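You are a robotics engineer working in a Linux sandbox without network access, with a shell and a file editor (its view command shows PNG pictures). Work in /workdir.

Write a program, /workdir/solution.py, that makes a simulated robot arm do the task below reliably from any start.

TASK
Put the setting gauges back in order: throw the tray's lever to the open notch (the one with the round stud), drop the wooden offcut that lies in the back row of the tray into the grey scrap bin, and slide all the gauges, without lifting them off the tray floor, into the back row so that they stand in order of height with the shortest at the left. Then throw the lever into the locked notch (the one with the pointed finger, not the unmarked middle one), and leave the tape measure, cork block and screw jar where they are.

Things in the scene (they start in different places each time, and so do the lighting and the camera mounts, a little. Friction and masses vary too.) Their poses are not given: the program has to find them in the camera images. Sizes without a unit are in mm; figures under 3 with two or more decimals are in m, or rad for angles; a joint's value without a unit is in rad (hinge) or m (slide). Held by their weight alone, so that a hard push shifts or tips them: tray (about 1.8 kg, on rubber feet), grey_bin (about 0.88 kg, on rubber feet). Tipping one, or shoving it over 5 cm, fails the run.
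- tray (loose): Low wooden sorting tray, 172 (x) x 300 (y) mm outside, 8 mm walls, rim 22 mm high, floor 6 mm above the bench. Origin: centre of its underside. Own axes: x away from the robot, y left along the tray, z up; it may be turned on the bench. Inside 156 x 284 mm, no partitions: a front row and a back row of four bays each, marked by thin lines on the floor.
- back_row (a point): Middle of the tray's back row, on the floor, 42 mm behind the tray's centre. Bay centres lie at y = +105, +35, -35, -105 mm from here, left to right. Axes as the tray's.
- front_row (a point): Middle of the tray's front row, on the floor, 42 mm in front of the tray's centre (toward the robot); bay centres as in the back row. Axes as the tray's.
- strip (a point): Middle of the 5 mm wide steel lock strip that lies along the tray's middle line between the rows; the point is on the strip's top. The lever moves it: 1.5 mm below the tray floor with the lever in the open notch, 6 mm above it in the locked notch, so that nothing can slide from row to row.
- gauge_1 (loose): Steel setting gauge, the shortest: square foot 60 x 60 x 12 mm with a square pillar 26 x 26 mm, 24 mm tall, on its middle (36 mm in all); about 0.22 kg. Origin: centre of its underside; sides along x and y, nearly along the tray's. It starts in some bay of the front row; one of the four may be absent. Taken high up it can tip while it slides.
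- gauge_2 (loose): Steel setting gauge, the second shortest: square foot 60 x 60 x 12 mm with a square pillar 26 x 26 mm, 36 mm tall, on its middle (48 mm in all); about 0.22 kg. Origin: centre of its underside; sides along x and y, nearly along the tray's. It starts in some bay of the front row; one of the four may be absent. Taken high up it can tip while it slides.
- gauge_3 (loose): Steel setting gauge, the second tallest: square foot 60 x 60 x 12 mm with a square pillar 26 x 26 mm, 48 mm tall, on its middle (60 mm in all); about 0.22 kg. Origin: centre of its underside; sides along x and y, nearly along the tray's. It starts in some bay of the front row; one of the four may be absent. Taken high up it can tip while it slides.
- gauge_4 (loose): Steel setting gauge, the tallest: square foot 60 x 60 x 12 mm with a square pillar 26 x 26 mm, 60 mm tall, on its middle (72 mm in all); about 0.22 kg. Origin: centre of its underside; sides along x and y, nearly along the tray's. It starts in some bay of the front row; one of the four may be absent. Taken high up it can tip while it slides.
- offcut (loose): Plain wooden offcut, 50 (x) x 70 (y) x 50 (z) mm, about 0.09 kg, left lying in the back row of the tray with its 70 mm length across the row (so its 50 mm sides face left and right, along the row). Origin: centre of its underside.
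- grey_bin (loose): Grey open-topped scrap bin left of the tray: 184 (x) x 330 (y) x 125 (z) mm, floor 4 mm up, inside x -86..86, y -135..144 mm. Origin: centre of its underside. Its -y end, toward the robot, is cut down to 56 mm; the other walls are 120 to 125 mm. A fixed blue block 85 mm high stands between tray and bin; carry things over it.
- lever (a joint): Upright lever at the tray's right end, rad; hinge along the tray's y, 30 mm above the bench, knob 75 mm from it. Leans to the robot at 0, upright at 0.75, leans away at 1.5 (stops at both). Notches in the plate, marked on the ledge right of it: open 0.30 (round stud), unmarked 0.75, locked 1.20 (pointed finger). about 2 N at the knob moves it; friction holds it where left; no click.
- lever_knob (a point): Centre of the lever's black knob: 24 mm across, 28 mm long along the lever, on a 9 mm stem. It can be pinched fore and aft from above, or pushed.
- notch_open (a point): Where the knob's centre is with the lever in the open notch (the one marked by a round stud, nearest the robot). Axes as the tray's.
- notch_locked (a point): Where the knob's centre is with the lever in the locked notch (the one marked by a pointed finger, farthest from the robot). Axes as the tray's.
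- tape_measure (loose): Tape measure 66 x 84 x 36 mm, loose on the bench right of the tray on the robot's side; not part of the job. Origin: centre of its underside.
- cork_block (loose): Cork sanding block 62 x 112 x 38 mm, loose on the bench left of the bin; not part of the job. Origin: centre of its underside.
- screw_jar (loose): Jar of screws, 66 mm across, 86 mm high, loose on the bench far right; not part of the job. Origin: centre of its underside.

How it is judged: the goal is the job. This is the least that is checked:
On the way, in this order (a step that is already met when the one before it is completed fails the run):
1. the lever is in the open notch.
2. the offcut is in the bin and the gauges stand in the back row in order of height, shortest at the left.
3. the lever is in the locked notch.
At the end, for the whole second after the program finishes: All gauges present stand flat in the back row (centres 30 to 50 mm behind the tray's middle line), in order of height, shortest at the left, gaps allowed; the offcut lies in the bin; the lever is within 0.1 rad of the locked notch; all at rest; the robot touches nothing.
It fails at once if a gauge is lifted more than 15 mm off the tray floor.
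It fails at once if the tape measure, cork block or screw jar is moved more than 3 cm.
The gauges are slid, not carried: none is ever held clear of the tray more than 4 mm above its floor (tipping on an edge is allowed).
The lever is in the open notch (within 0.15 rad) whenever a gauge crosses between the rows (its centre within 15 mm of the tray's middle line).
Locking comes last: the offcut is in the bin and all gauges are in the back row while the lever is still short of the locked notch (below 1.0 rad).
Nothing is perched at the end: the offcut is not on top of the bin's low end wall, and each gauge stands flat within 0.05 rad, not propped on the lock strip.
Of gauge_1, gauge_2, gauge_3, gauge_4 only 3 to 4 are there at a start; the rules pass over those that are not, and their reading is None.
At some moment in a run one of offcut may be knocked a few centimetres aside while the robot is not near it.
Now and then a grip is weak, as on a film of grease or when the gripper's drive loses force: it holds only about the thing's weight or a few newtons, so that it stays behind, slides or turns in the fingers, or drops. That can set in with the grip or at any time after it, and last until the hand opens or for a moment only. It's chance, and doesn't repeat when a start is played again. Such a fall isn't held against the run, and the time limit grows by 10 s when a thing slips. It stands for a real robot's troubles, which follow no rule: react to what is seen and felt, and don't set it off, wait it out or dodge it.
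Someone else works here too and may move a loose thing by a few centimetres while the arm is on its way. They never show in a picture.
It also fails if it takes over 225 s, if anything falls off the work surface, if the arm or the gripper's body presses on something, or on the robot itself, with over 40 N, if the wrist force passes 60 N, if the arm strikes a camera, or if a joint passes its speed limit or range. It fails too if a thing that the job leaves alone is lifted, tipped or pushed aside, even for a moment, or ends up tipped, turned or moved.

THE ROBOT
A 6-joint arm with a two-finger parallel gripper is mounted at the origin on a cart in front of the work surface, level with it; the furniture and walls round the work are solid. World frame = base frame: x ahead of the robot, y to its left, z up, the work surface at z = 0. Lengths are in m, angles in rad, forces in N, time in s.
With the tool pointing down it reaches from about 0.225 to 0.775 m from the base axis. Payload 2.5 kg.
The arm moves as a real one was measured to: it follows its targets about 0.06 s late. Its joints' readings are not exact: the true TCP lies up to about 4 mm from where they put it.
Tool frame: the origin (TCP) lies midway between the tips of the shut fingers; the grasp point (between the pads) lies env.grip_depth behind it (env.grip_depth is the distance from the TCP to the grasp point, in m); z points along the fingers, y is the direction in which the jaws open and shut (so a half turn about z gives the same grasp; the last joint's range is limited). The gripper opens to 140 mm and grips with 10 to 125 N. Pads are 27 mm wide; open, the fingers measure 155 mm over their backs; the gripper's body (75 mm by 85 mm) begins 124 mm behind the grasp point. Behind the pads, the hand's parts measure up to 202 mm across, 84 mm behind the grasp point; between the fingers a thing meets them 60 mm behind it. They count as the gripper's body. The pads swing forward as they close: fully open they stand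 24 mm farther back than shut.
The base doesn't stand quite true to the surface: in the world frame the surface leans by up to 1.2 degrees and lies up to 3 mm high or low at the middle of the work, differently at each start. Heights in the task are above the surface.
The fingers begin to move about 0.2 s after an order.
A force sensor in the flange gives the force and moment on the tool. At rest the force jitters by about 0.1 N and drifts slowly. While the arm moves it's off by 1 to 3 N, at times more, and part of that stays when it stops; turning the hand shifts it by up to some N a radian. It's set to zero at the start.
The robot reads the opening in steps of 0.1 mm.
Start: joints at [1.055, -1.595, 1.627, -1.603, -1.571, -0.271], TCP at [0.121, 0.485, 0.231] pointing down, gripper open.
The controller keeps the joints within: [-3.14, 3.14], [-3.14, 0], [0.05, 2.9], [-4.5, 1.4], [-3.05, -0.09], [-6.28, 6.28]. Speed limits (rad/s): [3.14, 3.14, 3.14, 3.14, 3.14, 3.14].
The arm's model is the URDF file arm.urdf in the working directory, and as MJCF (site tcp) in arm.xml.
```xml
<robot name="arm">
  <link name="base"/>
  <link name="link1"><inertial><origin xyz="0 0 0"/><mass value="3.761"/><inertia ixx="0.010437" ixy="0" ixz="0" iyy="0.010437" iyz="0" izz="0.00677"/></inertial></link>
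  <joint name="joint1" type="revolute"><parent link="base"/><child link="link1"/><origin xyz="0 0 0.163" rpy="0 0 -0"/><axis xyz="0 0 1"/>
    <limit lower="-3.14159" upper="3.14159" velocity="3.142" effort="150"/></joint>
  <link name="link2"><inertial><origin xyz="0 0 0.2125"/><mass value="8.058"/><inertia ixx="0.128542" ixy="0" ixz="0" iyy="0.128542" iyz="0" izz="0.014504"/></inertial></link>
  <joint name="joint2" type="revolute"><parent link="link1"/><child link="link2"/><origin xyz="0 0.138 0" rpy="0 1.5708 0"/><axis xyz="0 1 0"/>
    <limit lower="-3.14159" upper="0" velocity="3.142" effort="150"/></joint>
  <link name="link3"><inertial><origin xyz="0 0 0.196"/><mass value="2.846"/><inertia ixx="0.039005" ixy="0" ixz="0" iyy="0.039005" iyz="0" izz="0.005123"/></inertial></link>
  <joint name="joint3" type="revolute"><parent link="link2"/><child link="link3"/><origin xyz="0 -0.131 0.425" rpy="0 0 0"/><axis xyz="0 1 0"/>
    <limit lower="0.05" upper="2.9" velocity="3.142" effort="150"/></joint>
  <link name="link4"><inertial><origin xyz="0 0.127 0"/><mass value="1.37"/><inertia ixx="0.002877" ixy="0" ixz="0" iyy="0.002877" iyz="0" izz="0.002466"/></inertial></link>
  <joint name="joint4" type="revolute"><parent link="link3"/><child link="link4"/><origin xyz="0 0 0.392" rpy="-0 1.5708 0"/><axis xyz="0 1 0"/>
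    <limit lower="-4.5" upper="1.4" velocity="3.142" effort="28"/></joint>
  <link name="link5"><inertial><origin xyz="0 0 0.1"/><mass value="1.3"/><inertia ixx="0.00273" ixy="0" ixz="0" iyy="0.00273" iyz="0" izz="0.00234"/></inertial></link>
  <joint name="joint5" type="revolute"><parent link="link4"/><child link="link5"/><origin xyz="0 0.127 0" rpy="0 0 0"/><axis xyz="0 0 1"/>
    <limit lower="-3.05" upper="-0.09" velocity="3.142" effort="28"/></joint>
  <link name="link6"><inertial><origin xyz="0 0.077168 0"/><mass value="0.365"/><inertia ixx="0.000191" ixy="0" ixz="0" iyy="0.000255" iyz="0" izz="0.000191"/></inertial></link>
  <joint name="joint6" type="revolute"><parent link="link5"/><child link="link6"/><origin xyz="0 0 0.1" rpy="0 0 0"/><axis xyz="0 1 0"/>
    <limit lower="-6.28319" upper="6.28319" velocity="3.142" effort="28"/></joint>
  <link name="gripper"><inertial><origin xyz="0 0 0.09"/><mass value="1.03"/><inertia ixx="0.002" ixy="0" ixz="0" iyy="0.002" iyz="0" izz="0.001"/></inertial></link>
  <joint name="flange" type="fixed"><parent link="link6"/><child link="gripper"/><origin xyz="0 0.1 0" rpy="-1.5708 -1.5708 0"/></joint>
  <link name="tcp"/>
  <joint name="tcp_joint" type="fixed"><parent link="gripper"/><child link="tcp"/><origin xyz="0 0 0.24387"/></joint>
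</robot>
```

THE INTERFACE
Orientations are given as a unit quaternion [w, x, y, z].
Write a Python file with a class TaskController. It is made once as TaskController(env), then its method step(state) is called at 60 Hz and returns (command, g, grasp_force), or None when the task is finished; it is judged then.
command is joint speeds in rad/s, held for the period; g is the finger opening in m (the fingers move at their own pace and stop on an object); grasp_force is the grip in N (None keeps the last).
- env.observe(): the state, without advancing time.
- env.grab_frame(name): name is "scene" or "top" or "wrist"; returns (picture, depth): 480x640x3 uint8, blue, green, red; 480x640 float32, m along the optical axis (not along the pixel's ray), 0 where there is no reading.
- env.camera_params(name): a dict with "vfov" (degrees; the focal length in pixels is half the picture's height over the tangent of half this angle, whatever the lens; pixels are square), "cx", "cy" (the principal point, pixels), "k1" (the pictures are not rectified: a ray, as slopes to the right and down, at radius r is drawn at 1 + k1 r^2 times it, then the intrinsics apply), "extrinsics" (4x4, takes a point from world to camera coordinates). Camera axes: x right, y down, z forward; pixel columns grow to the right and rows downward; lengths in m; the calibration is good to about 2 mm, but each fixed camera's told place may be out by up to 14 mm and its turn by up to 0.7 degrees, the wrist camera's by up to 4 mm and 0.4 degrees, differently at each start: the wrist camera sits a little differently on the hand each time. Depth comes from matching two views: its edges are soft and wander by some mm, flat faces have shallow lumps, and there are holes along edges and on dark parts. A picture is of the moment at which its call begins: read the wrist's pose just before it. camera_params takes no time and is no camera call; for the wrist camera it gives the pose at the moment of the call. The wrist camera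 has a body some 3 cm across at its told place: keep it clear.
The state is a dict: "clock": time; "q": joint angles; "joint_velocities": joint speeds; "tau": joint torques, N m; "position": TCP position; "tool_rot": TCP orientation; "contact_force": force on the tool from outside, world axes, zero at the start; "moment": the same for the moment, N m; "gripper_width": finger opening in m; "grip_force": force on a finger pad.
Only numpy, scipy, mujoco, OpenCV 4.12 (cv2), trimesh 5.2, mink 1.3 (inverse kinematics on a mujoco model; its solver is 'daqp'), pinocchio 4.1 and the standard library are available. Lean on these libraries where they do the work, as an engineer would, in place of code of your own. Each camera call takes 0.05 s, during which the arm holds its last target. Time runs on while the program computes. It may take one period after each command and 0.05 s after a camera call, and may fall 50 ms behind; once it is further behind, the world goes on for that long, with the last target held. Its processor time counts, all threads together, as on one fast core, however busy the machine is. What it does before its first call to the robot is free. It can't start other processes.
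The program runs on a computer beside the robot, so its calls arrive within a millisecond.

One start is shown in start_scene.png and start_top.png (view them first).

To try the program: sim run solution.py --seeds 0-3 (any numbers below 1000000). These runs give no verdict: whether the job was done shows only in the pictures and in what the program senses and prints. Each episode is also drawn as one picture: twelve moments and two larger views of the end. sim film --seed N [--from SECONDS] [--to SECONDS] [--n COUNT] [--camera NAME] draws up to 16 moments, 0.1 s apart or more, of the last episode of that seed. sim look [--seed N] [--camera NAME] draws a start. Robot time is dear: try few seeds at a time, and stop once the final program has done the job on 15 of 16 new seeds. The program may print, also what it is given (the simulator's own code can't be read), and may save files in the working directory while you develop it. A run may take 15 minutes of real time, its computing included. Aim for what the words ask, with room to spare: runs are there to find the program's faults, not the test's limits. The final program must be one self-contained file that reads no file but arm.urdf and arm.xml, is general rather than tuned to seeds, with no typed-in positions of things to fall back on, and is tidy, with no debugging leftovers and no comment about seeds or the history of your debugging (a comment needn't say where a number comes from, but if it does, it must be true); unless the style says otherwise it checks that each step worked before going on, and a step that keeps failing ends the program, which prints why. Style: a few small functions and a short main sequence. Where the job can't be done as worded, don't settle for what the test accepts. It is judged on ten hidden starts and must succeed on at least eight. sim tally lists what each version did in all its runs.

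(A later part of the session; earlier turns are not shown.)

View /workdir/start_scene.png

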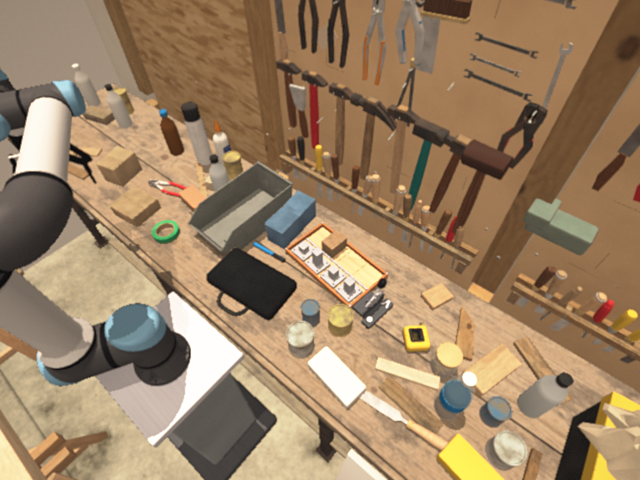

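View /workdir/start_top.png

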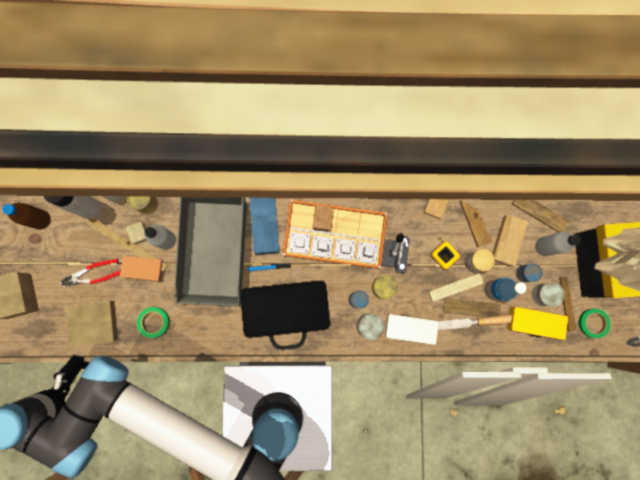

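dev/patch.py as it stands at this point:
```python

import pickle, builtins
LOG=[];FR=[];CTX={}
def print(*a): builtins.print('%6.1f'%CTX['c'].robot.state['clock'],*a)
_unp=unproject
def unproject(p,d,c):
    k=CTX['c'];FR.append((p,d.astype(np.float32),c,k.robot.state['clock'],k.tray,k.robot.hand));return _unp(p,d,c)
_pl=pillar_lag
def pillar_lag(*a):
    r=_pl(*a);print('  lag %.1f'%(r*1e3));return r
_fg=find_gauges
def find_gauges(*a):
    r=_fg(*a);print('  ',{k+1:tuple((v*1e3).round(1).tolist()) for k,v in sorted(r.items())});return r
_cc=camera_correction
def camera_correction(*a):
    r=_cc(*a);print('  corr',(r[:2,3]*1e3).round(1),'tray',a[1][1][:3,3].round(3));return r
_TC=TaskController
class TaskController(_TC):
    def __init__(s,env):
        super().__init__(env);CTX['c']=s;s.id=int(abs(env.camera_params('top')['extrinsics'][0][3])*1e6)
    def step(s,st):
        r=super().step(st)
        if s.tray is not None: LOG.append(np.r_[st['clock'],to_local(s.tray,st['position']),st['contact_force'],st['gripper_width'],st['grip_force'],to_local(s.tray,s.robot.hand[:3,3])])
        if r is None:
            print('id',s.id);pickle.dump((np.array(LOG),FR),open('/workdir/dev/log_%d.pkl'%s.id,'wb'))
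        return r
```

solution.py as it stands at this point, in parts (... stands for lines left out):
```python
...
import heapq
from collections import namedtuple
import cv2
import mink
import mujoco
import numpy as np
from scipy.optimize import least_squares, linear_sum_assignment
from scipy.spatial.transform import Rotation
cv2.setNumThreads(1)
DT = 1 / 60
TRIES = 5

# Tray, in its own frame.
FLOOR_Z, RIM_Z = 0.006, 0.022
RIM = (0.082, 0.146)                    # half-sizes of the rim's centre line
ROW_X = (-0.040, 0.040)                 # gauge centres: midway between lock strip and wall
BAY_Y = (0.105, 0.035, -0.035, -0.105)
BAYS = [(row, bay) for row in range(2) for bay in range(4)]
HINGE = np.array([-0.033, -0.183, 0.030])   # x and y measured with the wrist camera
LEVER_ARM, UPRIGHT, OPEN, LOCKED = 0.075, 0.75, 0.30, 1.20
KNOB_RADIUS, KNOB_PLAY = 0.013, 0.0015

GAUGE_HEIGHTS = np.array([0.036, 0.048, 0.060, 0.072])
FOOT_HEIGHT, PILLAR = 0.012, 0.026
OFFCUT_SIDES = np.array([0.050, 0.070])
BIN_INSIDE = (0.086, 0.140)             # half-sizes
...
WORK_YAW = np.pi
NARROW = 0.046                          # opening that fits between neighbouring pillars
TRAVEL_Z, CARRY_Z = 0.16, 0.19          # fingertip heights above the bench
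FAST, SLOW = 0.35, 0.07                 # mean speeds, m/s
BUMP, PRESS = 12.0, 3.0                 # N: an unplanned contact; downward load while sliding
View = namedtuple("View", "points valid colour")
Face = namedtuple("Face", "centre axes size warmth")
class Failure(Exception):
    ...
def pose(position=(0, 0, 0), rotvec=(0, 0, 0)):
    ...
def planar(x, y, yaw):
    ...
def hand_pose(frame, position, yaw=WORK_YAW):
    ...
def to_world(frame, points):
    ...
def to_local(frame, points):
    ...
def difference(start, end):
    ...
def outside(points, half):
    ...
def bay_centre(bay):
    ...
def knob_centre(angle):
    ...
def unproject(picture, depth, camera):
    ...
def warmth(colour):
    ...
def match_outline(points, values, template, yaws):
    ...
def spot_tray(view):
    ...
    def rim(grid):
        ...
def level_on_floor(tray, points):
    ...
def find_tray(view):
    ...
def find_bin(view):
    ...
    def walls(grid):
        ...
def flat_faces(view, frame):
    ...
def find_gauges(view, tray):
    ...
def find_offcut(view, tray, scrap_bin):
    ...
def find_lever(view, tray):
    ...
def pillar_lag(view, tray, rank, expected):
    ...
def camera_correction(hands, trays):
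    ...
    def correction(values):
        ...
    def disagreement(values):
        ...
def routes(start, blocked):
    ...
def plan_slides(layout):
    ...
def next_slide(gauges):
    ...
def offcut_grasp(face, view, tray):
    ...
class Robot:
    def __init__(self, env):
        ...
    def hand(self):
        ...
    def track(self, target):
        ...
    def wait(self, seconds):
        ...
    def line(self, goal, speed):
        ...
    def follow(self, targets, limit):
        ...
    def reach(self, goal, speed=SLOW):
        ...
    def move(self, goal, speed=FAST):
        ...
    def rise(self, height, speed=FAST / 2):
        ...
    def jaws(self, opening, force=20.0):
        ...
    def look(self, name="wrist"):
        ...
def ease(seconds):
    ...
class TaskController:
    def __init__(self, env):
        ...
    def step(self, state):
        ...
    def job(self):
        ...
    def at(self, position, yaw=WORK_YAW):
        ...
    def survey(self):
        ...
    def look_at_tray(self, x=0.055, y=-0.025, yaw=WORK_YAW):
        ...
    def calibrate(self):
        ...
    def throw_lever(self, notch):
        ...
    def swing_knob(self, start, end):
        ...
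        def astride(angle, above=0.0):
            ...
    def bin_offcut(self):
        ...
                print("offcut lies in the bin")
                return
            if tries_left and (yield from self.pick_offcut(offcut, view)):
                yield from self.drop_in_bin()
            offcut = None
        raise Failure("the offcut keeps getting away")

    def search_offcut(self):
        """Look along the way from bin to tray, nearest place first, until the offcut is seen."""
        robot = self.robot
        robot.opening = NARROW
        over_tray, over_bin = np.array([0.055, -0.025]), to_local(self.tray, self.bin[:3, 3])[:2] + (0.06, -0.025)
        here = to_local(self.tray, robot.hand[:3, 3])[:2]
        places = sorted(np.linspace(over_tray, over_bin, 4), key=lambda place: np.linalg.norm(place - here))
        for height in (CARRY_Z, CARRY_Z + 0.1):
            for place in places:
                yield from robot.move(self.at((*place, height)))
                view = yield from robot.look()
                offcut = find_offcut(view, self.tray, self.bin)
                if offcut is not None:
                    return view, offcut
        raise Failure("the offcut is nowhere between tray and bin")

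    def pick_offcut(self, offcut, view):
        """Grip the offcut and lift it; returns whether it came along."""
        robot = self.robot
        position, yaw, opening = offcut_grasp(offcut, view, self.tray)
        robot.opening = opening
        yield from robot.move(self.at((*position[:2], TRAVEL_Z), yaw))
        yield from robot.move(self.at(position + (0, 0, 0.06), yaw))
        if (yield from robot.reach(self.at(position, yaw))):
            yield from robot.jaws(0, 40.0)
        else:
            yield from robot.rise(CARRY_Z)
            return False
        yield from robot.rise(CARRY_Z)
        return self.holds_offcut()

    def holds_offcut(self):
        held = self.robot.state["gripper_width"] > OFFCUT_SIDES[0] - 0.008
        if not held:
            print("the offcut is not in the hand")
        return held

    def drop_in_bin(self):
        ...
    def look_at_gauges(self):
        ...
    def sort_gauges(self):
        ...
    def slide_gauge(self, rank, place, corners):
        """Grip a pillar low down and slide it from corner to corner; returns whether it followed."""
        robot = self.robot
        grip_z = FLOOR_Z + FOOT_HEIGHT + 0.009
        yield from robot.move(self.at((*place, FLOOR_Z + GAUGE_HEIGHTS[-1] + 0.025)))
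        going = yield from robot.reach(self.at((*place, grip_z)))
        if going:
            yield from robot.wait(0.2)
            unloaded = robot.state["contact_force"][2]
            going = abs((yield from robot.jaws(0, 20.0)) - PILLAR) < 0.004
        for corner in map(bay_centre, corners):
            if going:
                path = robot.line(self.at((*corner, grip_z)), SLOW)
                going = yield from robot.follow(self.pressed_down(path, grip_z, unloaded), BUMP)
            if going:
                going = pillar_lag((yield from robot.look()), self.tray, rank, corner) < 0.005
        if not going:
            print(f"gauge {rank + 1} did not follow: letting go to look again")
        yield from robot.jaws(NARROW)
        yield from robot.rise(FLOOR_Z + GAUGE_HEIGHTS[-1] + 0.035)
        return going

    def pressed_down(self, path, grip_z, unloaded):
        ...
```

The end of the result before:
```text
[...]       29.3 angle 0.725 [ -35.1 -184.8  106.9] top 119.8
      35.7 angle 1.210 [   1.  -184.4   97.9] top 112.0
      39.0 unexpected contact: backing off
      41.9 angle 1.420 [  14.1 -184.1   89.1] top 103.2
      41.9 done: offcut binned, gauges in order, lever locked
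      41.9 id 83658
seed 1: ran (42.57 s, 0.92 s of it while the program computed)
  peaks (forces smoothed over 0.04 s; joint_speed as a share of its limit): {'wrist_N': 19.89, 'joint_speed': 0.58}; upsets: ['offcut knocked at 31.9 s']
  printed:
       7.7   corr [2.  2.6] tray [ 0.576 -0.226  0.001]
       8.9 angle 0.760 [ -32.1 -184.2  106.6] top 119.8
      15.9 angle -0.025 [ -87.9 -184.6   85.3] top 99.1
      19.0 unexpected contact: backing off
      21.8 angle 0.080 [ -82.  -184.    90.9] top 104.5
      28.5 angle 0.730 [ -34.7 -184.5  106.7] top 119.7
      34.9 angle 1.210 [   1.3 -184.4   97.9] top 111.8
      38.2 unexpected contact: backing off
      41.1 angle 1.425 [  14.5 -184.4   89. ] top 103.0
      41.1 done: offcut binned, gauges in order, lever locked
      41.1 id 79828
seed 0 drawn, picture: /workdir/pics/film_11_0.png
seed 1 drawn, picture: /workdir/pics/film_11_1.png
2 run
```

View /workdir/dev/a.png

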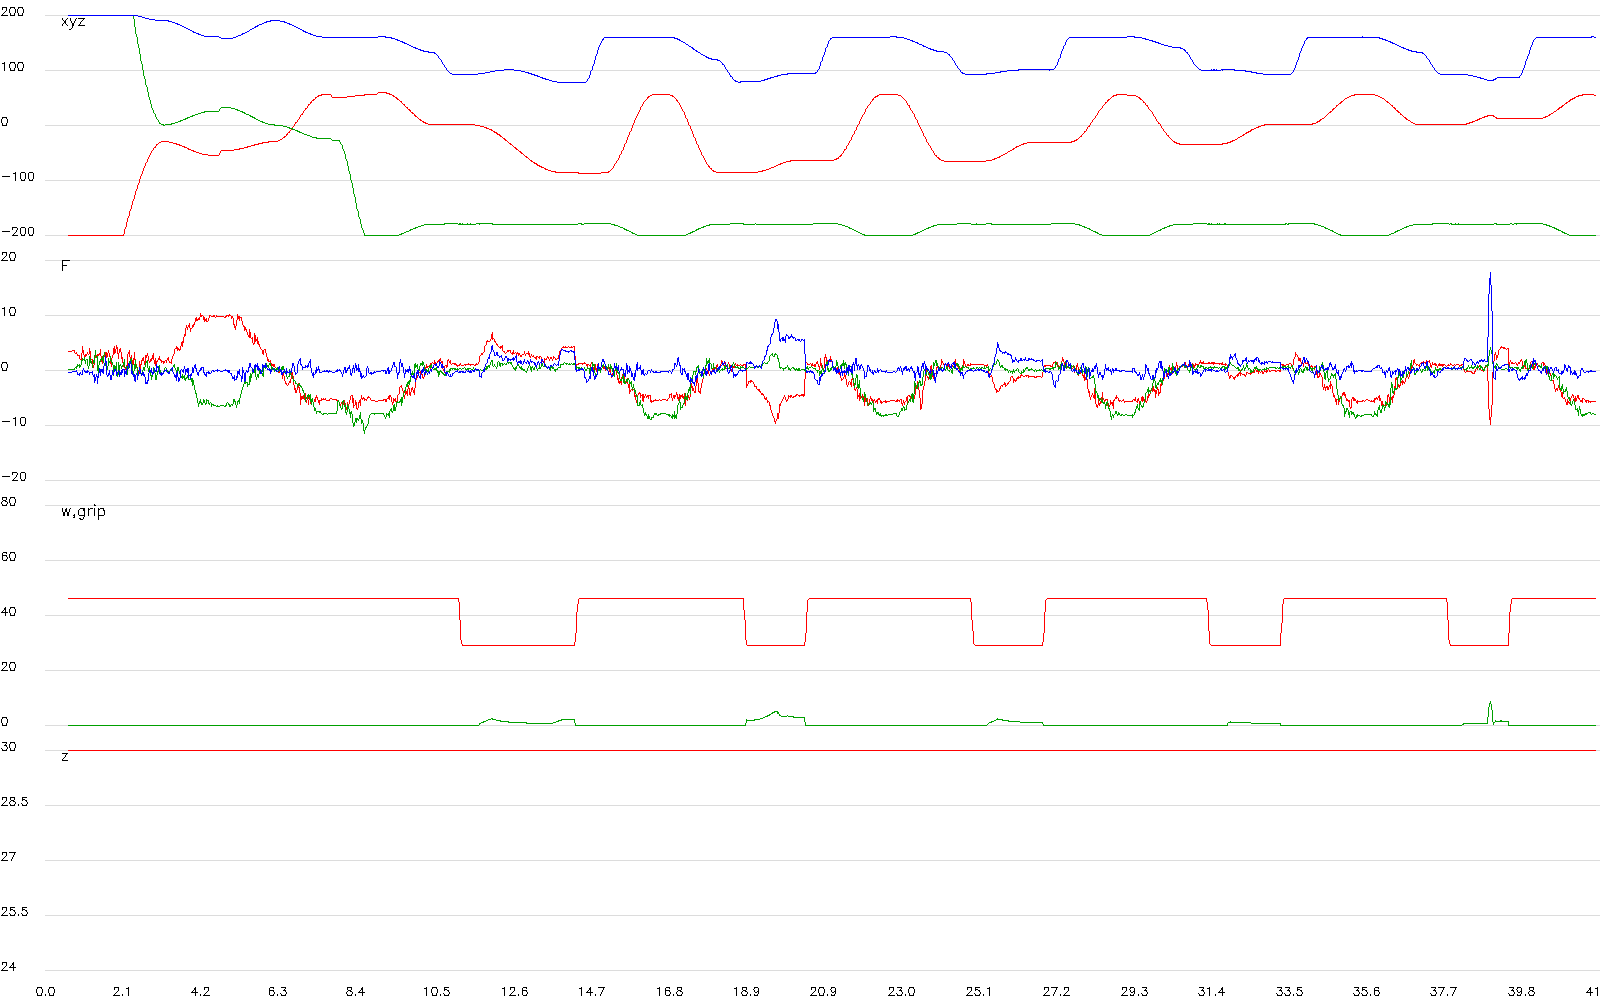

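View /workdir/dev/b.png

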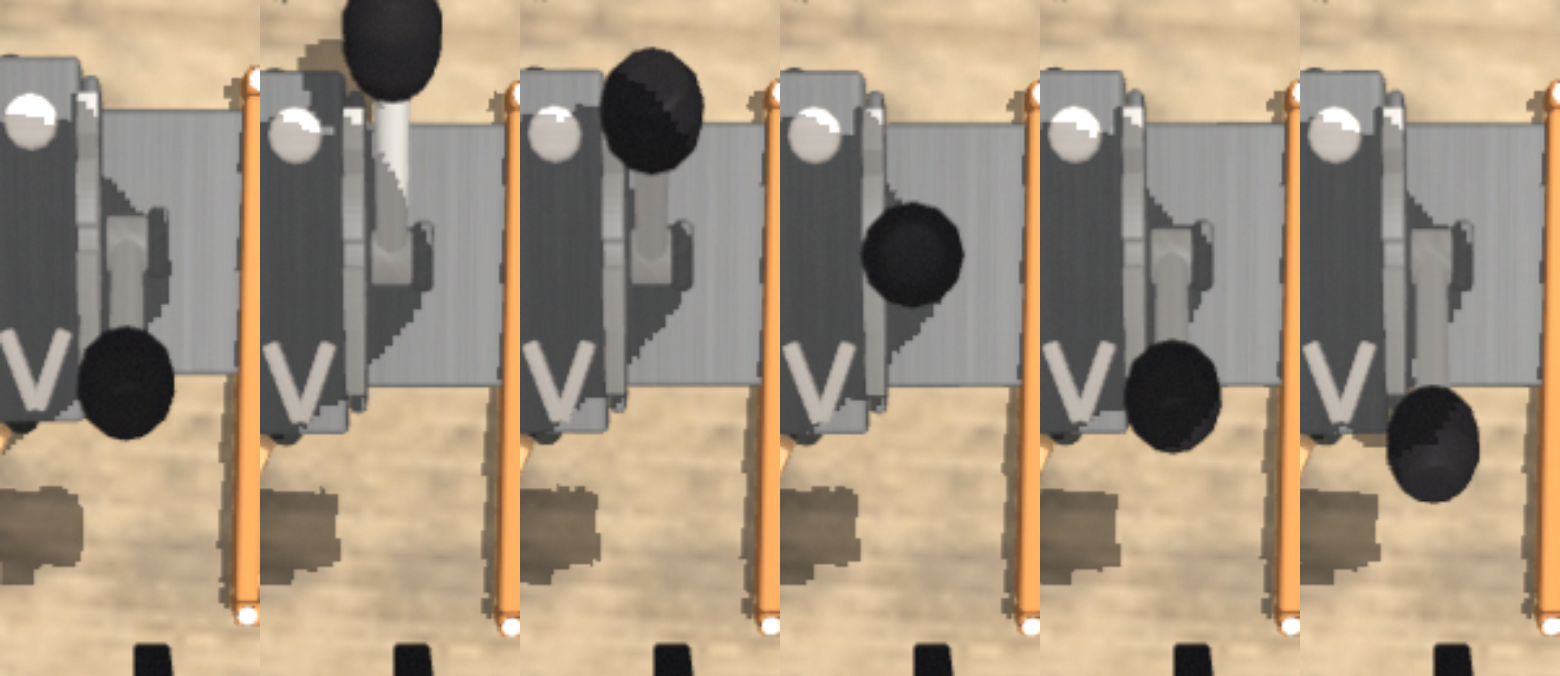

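```bash
cd /workdir; python - <<'E'
s=open('solution.py').read()
s=s.replace("[-0.033, -0.183, 0.030]","[-0.035, -0.185, 0.030]")
a=s.index('    def search_offcut');b=s.index('    def holds_offcut')
s=s[:a]+'''    def search_offcut(self):
        """Look into the bin, then along the way back to the tray, until the offcut is seen."""
        robot = self.robot
        robot.opening = NARROW
        for height in (CARRY_Z, CARRY_Z + 0.1):
            over_bin = to_local(self.tray, self.bin[:3, 3])[:2]
            for share in np.linspace(1, 0, 4):
                yield from robot.move(self.at((*(share * over_bin + (0.055, -0.025)), height)))
                view = yield from robot.look()
                if share == 1:
                    self.bin = find_bin(view)
                offcut = find_offcut(view, self.tray, self.bin)
                if offcut is not None:
                    return view, offcut
        raise Failure("the offcut is nowhere between tray and bin")

    def pick_offcut(self, offcut, view):
        """Grip the offcut and lift it; returns whether it came along."""
        robot = self.robot
        position, yaw, opening = offcut_grasp(offcut, view, self.tray)
        robot.opening = opening
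        yield from robot.move(self.at((*position[:2], TRAVEL_Z), yaw))
        arrived = yield from robot.reach(self.at(position, yaw))
        if arrived:
            yield from robot.jaws(0, 40.0)
        yield from robot.rise(CARRY_Z)
        return arrived and self.holds_offcut()

'''+s[b:]
open('solution.py','w').write(s)
E
cat >> dev/patch.py <<'E'
_og=offcut_grasp
def offcut_grasp(f,*a):
    r=_og(f,*a);print('  offcut',f.centre.round(3),f.size.round(3),f.axes[2].round(2),'yaw %.2f'%r[1]);return r
E
sed -i 's/tuple((v\*1e3).round(1).tolist())/tuple((v.astype(float)*1e3).round().astype(int).tolist())/; s/r=_pl(\*a);print(.  lag %.1f.%(r\*1e3));return r/r=_pl(*a);r>.003 and print("  lag %.1f"%(r*1e3));return r/' dev/patch.py
python - <<'E'
import sys;sys.path.insert(0,'/workdir')
from solution import *
import pickle
for i in (83658,79828):
    L,FR=pickle.load(open('dev/log_%d.pkl'%i,'rb'))
    for f in FR[-6:]:
        v=unproject(*f[:3]);T=find_tray(v);a=find_lever(v,T)
        P=to_local(T,v.points[v.valid]);c=knob_centre(a);P=P[(np.linalg.norm(P-c,axis=1)<.017)&(P[:,2]>c[2]+.004)]
        x=least_squares(lambda v:np.linalg.norm(P-v,axis=1)-.013,c,loss='cauchy',f_scale=.001).x-HINGE
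        print(round(a,3),round(.75+np.arctan2(x[0],x[2]),3))
E
cat solution.py dev/patch.py > dev/dbg.py; sim run dev/dbg.py --seeds 3-8
```

```text
1.235 1.241
-0.01 -0.015
0.315 0.308
0.755 0.749
1.23 1.238
1.435 1.443
0.79 0.787
-0.01 -0.015
0.1 0.093
0.755 0.754
1.235 1.241
1.44 1.447
seed 3: ran (60.59 s, 1.51 s of it while the program computed)
  peaks (forces smoothed over 0.04 s; joint_speed as a share of its limit): {'wrist_N': 6.12, 'joint_speed': 0.59}; upsets: ['grey_bin was moved 25 mm at 21.1 s', 'offcut knocked at 31.2 s']
  printed:
       7.7   corr [ 0.  -0.4] tray [ 0.557 -0.235  0.   ]
       8.9 lever at 0.80 rad, wanted 0.30
      15.4 lever at 0.31 rad, wanted 0.30
      16.7   offcut [0.039 0.016 0.056] [0.072 0.05 ] [-0.   -0.01  1.  ] yaw 3.12
      25.5 offcut lies in the bin
      27.2    {1: (-43, 34), 2: (-41, -103), 3: (-42, 104)}
      27.2 gauge 1: slide through (row, bay) [(1, 1)]
      33.1    {1: (39, 35), 2: (-41, -103), 3: (-43, 103)}
      33.1 gauge 2: slide through (row, bay) [(1, 3), (1, 2)]
      40.2    {1: (39, 35), 2: (39, -35), 3: (-42, 104)}
      40.2 gauge 3: slide through (row, bay) [(0, 3), (1, 3)]
      49.6    {1: (39, 35), 2: (39, -35), 3: (39, -103)}
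      49.6 gauges stand in order in the back row
      50.8 lever at 0.31 rad, wanted 1.20
      58.0 lever at 1.19 rad, wanted 1.20
      59.2    {1: (39, 35), 2: (39, -35), 3: (39, -103)}
      59.2 done: offcut binned, gauges in order, lever locked
      59.2 id 100727
seed 4: ran (67.6 s, 1.65 s of it while the program computed)
  peaks (forces smoothed over 0.04 s; joint_speed as a share of its limit): {'wrist_N': 6.81, 'joint_speed': 0.58}
  printed:
       8.3   corr [-0.3 -0.1] tray [ 0.574 -0.21   0.   ]
       9.5 lever at 0.69 rad, wanted 0.30
      15.8 lever at 0.31 rad, wanted 0.30
      17.0   offcut [0.039 0.086 0.056] [0.07  0.051] [-0.  0.  1.] yaw 3.17
      25.9 offcut lies in the bin
      27.5    {1: (-43, 34), 2: (-41, 104), 3: (-40, -104), 4: (-42, -34)}
      27.5 gauge 1: slide through (row, bay) [(1, 1), (1, 0)]
      34.9    {1: (39, 105), 2: (-42, 104), 3: (-41, -104), 4: (-42, -34)}
      34.9 gauge 2: slide through (row, bay) [(0, 1), (1, 1)]
      42.3    {1: (39, 105), 2: (40, 35), 3: (-41, -104), 4: (-42, -34)}
      42.3 gauge 3: slide through (row, bay) [(1, 3), (1, 2)]
      49.4    {1: (38, 105), 2: (40, 35), 3: (39, -34), 4: (-42, -34)}
      49.4 gauge 4: slide through (row, bay) [(0, 3), (1, 3)]
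      56.6    {1: (39, 105), 2: (40, 35), 3: (39, -34), 4: (41, -103)}
      56.6 gauges stand in order in the back row
      57.8 lever at 0.32 rad, wanted 1.20
      65.0 lever at 1.21 rad, wanted 1.20
      66.2    {1: (39, 105), 2: (40, 35), 3: (39, -34), 4: (40, -103)}
      66.2 done: offcut binned, gauges in order, lever locked
      66.2 id 83663
seed 5: ran (59.03 s, 1.48 s of it while the program computed)
  peaks (forces smoothed over 0.04 s; joint_speed as a share of its limit): {'wrist_N': 7.3, 'joint_speed': 0.59}; upsets: ['offcut knocked at 25.8 s']
  printed:
       7.7   corr [-2.6 -1.5] tray [ 0.575 -0.209 -0.003]
       8.9 lever at 0.73 rad, wanted 0.30
      15.4 lever at 0.32 rad, wanted 0.30
      16.6   offcut [0.038 0.042 0.056] [0.049 0.069] [-0. -0.  1.] yaw 3.16
      25.3 offcut lies in the bin
      27.0    {1: (-42, 34), 2: (-42, -34), 3: (-42, 104)}
      27.0 gauge 1: slide through (row, bay) [(1, 1)]
      32.9    {1: (39, 35), 2: (-43, -34), 3: (-42, 104)}
      32.9 gauge 2: slide through (row, bay) [(1, 2)]
      38.7    {1: (39, 35), 2: (39, -34), 3: (-42, 104)}
      38.7 gauge 3: slide through (row, bay) [(0, 3), (1, 3)]
      48.0    {1: (39, 35), 2: (39, -34), 3: (39, -103)}
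      48.0 gauges stand in order in the back row
      49.3 lever at 0.31 rad, wanted 1.20
      56.4 lever at 1.19 rad, wanted 1.20
      57.6    {1: (39, 35), 2: (39, -34), 3: (39, -104)}
      57.6 done: offcut binned, gauges in order, lever locked
      57.6 id 88334
seed 6: ran (66.63 s, 1.84 s of it while the program computed)
  peaks (forces smoothed over 0.04 s; joint_speed as a share of its limit): {'wrist_N': 6.33, 'joint_speed': 0.58}; upsets: ['offcut knocked at 6.9 s']
  printed:
       7.7   corr [ 0.8 -1.6] tray [ 0.572 -0.179  0.006]
       8.9 lever at 0.75 rad, wanted 0.30
      15.3 lever at 0.32 rad, wanted 0.30
      16.5   offcut [0.037 0.106 0.056] [0.07  0.052] [-0.  0.  1.] yaw 3.13
      25.4 offcut lies in the bin
      27.0    {1: (-43, -34), 2: (-42, 35), 3: (-43, 104), 4: (-42, -103)}
      27.0 gauge 1: slide through (row, bay) [(1, 2), (1, 0)]
      35.4    {1: (39, 105), 2: (-42, 35), 3: (-43, 104), 4: (-42, -103)}
      35.4 gauge 2: slide through (row, bay) [(1, 1)]
      41.4    {1: (39, 104), 2: (39, 35), 3: (-42, 104), 4: (-42, -103)}
      41.4 gauge 3: slide through (row, bay) [(0, 2), (1, 2)]
      49.6    {1: (39, 104), 2: (39, 35), 3: (39, -34), 4: (-42, -103)}
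      49.6 gauge 4: slide through (row, bay) [(1, 3)]
      53.6   lag 3.5
      55.6    {1: (39, 104), 2: (39, 35), 3: (39, -34), 4: (38, -103)}
      55.6 gauges stand in order in the back row
      56.9 lever at 0.33 rad, wanted 1.20
      64.0 lever at 1.20 rad, wanted 1.20
      65.1    {1: (39, 105), 2: (39, 35), 3: (40, -34), 4: (38, -103)}
      65.1 done: offcut binned, gauges in order, lever locked
      65.1 id 126217
seed 7: ran (62.08 s, 1.58 s of it while the program computed)
  peaks (forces smoothed over 0.04 s; joint_speed as a share of its limit): {'wrist_N': 5.89, 'joint_speed': 0.59}; upsets: ['offcut knocked at 11.0 s']
  printed:
       7.6   corr [0.8 0.8] tray [ 0.569 -0.174  0.003]
       8.8 lever at 1.07 rad, wanted 0.30
      15.7 lever at 0.31 rad, wanted 0.30
      16.9   offcut [0.036 0.004 0.056] [0.049 0.071] [-0.  0.  1.] yaw 3.15
      25.5 offcut lies in the bin
      27.2    {1: (-41, 104), 2: (-43, 35), 3: (-41, -34), 4: (-44, -105)}
      27.2 gauge 1: slide through (row, bay) [(1, 0)]
      33.4    {1: (37, 104), 2: (-43, 34), 3: (-41, -34), 4: (-44, -105)}
      33.4 gauge 2: slide through (row, bay) [(1, 1)]
      39.3    {1: (37, 105), 2: (38, 35), 3: (-41, -34), 4: (-44, -105)}
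      39.3 gauge 3: slide through (row, bay) [(1, 2)]
      45.1    {1: (37, 104), 2: (38, 35), 3: (39, -34), 4: (-43, -105)}
      45.1 gauge 4: slide through (row, bay) [(1, 3)]
      49.1   lag 3.7
      51.1    {1: (37, 104), 2: (38, 35), 3: (40, -34), 4: (38, -103)}
      51.1 gauges stand in order in the back row
      52.3 lever at 0.32 rad, wanted 1.20
      59.4 lever at 1.21 rad, wanted 1.20
      60.6    {1: (37, 105), 2: (39, 35), 3: (39, -34), 4: (38, -103)}
      60.6 done: offcut binned, gauges in order, lever locked
      60.6 id 115714
seed 8: ran (69.71 s, 1.66 s of it while the program computed)
  peaks (forces smoothed over 0.04 s; joint_speed as a share of its limit): {'wrist_N': 7.43, 'joint_speed': 0.58}; upsets: ['grey_bin was moved 16 mm at 23.0 s', 'offcut knocked at 25.1 s']
  printed:
       7.6   corr [1.4 0.5] tray [ 0.562 -0.172  0.   ]
       8.8 lever at 1.31 rad, wanted 0.30
      16.1 lever at 0.29 rad, wanted 0.30
      17.3   offcut [0.039 0.048 0.056] [0.071 0.05 ] [-0.  0.  1.] yaw 3.16
      25.9 offcut lies in the bin
      27.5    {1: (-42, -34), 2: (-43, 104), 3: (-41, -104), 4: (-41, 35)}
      27.5 gauge 1: slide through (row, bay) [(1, 2), (1, 0)]
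      35.9    {1: (39, 105), 2: (-44, 104), 3: (-41, -104), 4: (-42, 35)}
      35.9 gauge 3: slide through (row, bay) [(1, 3), (1, 2)]
      43.1    {1: (40, 105), 2: (-43, 105), 3: (39, -35), 4: (-41, 36)}
      43.1 gauge 4: slide through (row, bay) [(0, 3), (1, 3)]
      51.4    {1: (40, 104), 2: (-43, 104), 3: (39, -35), 4: (39, -103)}
      51.4 gauge 2: slide through (row, bay) [(0, 1), (1, 1)]
      58.7    {1: (39, 104), 2: (39, 35), 3: (39, -35), 4: (39, -103)}
      58.7 gauges stand in order in the back row
      59.9 lever at 0.31 rad, wanted 1.20
      67.0 lever at 1.20 rad, wanted 1.20
      68.2    {1: (40, 104), 2: (38, 35), 3: (39, -35), 4: (39, -103)}
      68.2 done: offcut binned, gauges in order, lever locked
      68.2 id 97563
seed 3 drawn, picture: /workdir/pics/film_17_3.png
seed 4 drawn, picture: /workdir/pics/film_17_4.png
seed 5 drawn, picture: /workdir/pics/film_17_5.png
seed 6 drawn, picture: /workdir/pics/film_17_6.png
seed 7 drawn, picture: /workdir/pics/film_17_7.png
seed 8 drawn, picture: /workdir/pics/film_17_8.png
6 run
```

```bash
cd /workdir; sed -i 's/ROW_X = (-0.040, 0.040) /ROW_X = (-0.041, 0.041) /; s/rank, corner) < 0.005/rank, corner) < 0.006/' solution.py
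cat > dev/fault.py <<'E'
_T2=TaskController
class TaskController(_T2):
    def __init__(s,env):
        super().__init__(env);s.until=None;s.u2=None
        s.where=[.0,.14,.19,.25,.30,.34][int(open('/workdir/dev/n').read())%6] if False else None
        s.frac=WHERE.get(s.id,.2)
    def job(s):
        yield from s.survey(); yield from s.calibrate()
        if s.id in GAUGE: yield from s.throw_lever(OPEN)
        yield from s.bin_offcut()
        if s.id in GAUGE: yield from s.sort_gauges()
        else: yield from s.look_at_gauges()
    def step(s,st):
        r=super().step(st)
        if r is None or s.tray is None: return r
        p=to_local(s.tray,st['position']);t=st['clock']
        if s.until is None and r[2]==40 and st['grip_force']>20 and (p[2]>.1 if s.frac==0 else p[2]>.15 and p[1]>s.frac-.1):
            s.until=t+.35;print('INJECT drop',p.round(3))
        if s.until and t<s.until: return r[0],.065,r[2]
        if s.u2 is None and r[1]==0 and r[2]==20 and p[2]<.035 and -.03<p[0]<0:
            s.u2=t+.3;print('INJECT slip')
        if s.u2 and t<s.u2: return r[0],.03,r[2]
        return r
WHERE={100727:.0,83663:.17,88334:.12,126217:.25,115714:.2,97563:.31}
GAUGE={100727,83663}
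E
cat solution.py dev/patch.py dev/fault.py > dev/dbg.py; sim run dev/dbg.py --seeds 3-8
```

```text
seed 3: ran (79.69 s, 1.57 s of it while the program computed)
  peaks (forces smoothed over 0.04 s; joint_speed as a share of its limit): {'wrist_N': 7.0, 'joint_speed': 0.6}; upsets: ['grey_bin was moved 25 mm at 21.1 s', 'offcut knocked at 32.0 s']
  printed:
       7.7   corr [ 0.1 -0.2] tray [ 0.557 -0.235  0.   ]
       8.9 lever at 0.80 rad, wanted 0.30
      15.5 lever at 0.31 rad, wanted 0.30
      16.7   offcut [0.039 0.016 0.056] [0.07 0.05] [-0. -0.  1.] yaw 3.12
      20.0 INJECT drop [0.04  0.017 0.103]
      21.7 the offcut is not in the hand
      23.6   offcut [0.029 0.018 0.055] [0.069 0.054] [ 0.   -0.01  1.  ] yaw 2.22
      32.8   offcut [-0.17   0.418  0.053] [0.048 0.069] [0.01 0.   1.  ] yaw 1.63
      42.7 offcut lies in the bin
      44.4    {1: (-45, 34), 2: (-41, -103), 3: (-43, 104)}
      44.4 gauge 1: slide through (row, bay) [(1, 1)]
      47.3 INJECT slip
      48.5   lag inf
      48.5 gauge 1 did not follow: letting go to look again
      50.5    {1: (-7, 35), 2: (-41, -103), 3: (-42, 104)}
      50.5 gauge 1: slide through (row, bay) [(0, 1)]
      55.8    {1: (-40, 35), 2: (-42, -103), 3: (-42, 104)}
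      55.8 gauge 1: slide through (row, bay) [(1, 1)]
      61.7    {1: (40, 35), 2: (-42, -103), 3: (-42, 104)}
      61.7 gauge 2: slide through (row, bay) [(1, 3), (1, 2)]
      68.9    {1: (40, 35), 2: (41, -34), 3: (-43, 104)}
      68.9 gauge 3: slide through (row, bay) [(0, 3), (1, 3)]
      78.2    {1: (40, 35), 2: (41, -35), 3: (40, -103)}
      78.2 gauges stand in order in the back row
      78.2 done: offcut binned, gauges in order, lever locked
      78.2 id 100727
seed 4: ran (76.76 s, 1.79 s of it while the program computed)
  peaks (forces smoothed over 0.04 s; joint_speed as a share of its limit): {'wrist_N': 5.19, 'joint_speed': 0.58}
  printed:
       8.4   corr [-0.4 -0.1] tray [ 0.574 -0.21   0.   ]
       9.6 lever at 0.69 rad, wanted 0.30
      16.0 lever at 0.31 rad, wanted 0.30
      17.2   offcut [0.039 0.086 0.056] [0.051 0.07 ] [-0. -0.  1.] yaw 3.18
      20.9 INJECT drop [0.037 0.086 0.151]
      22.3 the offcut is not in the hand
      24.3   offcut [0.03  0.089 0.055] [0.052 0.061] [-0. -0.  1.] yaw 3.09
      33.1 offcut lies in the bin
      34.8    {1: (-43, 34), 2: (-41, 104), 3: (-41, -104), 4: (-41, -34)}
      34.8 gauge 1: slide through (row, bay) [(1, 1), (1, 0)]
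      37.7 INJECT slip
      38.8   lag inf
      38.8 gauge 1 did not follow: letting go to look again
      40.9    {1: (-9, 34), 2: (-42, 104), 3: (-41, -104), 4: (-42, -34)}
      40.9 gauge 1: slide through (row, bay) [(0, 1)]
      46.2    {1: (-40, 34), 2: (-41, 104), 3: (-41, -104), 4: (-42, -34)}
      46.2 gauge 1: slide through (row, bay) [(1, 1), (1, 0)]
      53.6    {1: (40, 105), 2: (-41, 104), 3: (-41, -103), 4: (-42, -34)}
      53.6 gauge 2: slide through (row, bay) [(0, 1), (1, 1)]
      60.9    {1: (40, 105), 2: (40, 36), 3: (-40, -104), 4: (-42, -34)}
      60.9 gauge 3: slide through (row, bay) [(1, 3), (1, 2)]
      68.1    {1: (40, 105), 2: (40, 35), 3: (40, -34), 4: (-42, -34)}
      68.1 gauge 4: slide through (row, bay) [(0, 3), (1, 3)]
      75.4    {1: (40, 105), 2: (40, 36), 3: (40, -34), 4: (42, -103)}
      75.4 gauges stand in order in the back row
      75.4 done: offcut binned, gauges in order, lever locked
      75.4 id 83663
seed 5: ran (27.47 s, 0.65 s of it while the program computed)
  peaks (forces smoothed over 0.04 s; joint_speed as a share of its limit): {'wrist_N': 5.36, 'joint_speed': 0.59}; upsets: ['offcut knocked at 23.6 s']
  printed:
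       7.7   corr [-2.5 -1.5] tray [ 0.575 -0.209 -0.003]
       8.3   offcut [0.038 0.042 0.056] [0.05  0.071] [-0.  0.  1.] yaw 3.16
      12.0 INJECT drop [0.038 0.045 0.154]
      13.4 the offcut is not in the hand
      15.3   offcut [0.034 0.045 0.056] [0.07  0.052] [ 0.03 -0.01  1.  ] yaw 3.05
      24.4 offcut lies in the bin
      26.1    {1: (-42, 34), 2: (-43, -34), 3: (-42, 105)}
      26.1 done: offcut binned, gauges in order, lever locked
      26.1 id 88334
seed 6: ran (28.06 s, 0.86 s of it while the program computed)
  peaks (forces smoothed over 0.04 s; joint_speed as a share of its limit): {'wrist_N': 15.6, 'joint_speed': 0.58}; upsets: ['offcut knocked at 6.9 s']
  printed:
       7.8   corr [ 0.9 -1.5] tray [ 0.572 -0.179  0.006]
       8.4   offcut [0.036 0.106 0.056] [0.07  0.052] [-0.01  0.    1.  ] yaw 3.12
      12.7 INJECT drop [-0.001  0.154  0.183]
      13.5 the offcut is not in the hand
      14.3   offcut [-0.091  0.262  0.129] [0.054 0.05 ] [-0.08  0.3   0.95] yaw 1.71
      16.1 unexpected contact: backing off
      18.1   offcut [-0.084  0.266  0.13 ] [0.071 0.05 ] [-0.03  0.13  0.99] yaw 3.28
      25.0 offcut lies in the bin
      26.6    {1: (-42, -34), 2: (-42, 35), 3: (-43, 104), 4: (-42, -103)}
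      26.6 done: offcut binned, gauges in order, lever locked
      26.6 id 126217
seed 7: ran (25.21 s, 0.72 s of it while the program computed)
  peaks (forces smoothed over 0.04 s; joint_speed as a share of its limit): {'wrist_N': 6.47, 'joint_speed': 0.59}; upsets: ['offcut knocked at 21.4 s']
  printed:
       7.6   corr [0.7 0.8] tray [ 0.569 -0.174  0.003]
       8.3   offcut [0.039 0.003 0.056] [0.049 0.071] [-0.01  0.01  1.  ] yaw 3.15
      12.4 INJECT drop [-0.006  0.103  0.185]
      13.2 the offcut is not in the hand
      14.0   offcut [-0.079  0.261  0.128] [0.069 0.05 ] [-0.08  0.32  0.94] yaw 1.73
      22.1 offcut lies in the bin
      23.8    {1: (-41, 104), 2: (-43, 34), 3: (-41, -34), 4: (-44, -105)}
      23.8 done: offcut binned, gauges in order, lever locked
      23.8 id 115714
seed 8: ran (20.14 s, 0.72 s of it while the program computed)
  peaks (forces smoothed over 0.04 s; joint_speed as a share of its limit): {'wrist_N': 5.9, 'joint_speed': 0.58}; upsets: ['grey_bin was moved 16 mm at 14.1 s']
  printed:
       7.6   corr [1.5 0.5] tray [ 0.562 -0.172  0.   ]
       8.3   offcut [0.039 0.048 0.056] [0.071 0.05 ] [-0.01  0.01  1.  ] yaw 3.18
      12.8 INJECT drop [-0.057  0.216  0.189]
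      17.1 offcut lies in the bin
      18.7    {1: (-42, -35), 2: (-44, 105), 3: (-42, -104), 4: (-42, 35)}
      18.7 done: offcut binned, gauges in order, lever locked
      18.7 id 97563
seed 3 drawn, picture: /workdir/pics/film_23_3.png
seed 4 drawn, picture: /workdir/pics/film_23_4.png
seed 5 drawn, picture: /workdir/pics/film_23_5.png
seed 6 drawn, picture: /workdir/pics/film_23_6.png
seed 7 drawn, picture: /workdir/pics/film_23_7.png
seed 8 drawn, picture: /workdir/pics/film_23_8.png
6 run
```

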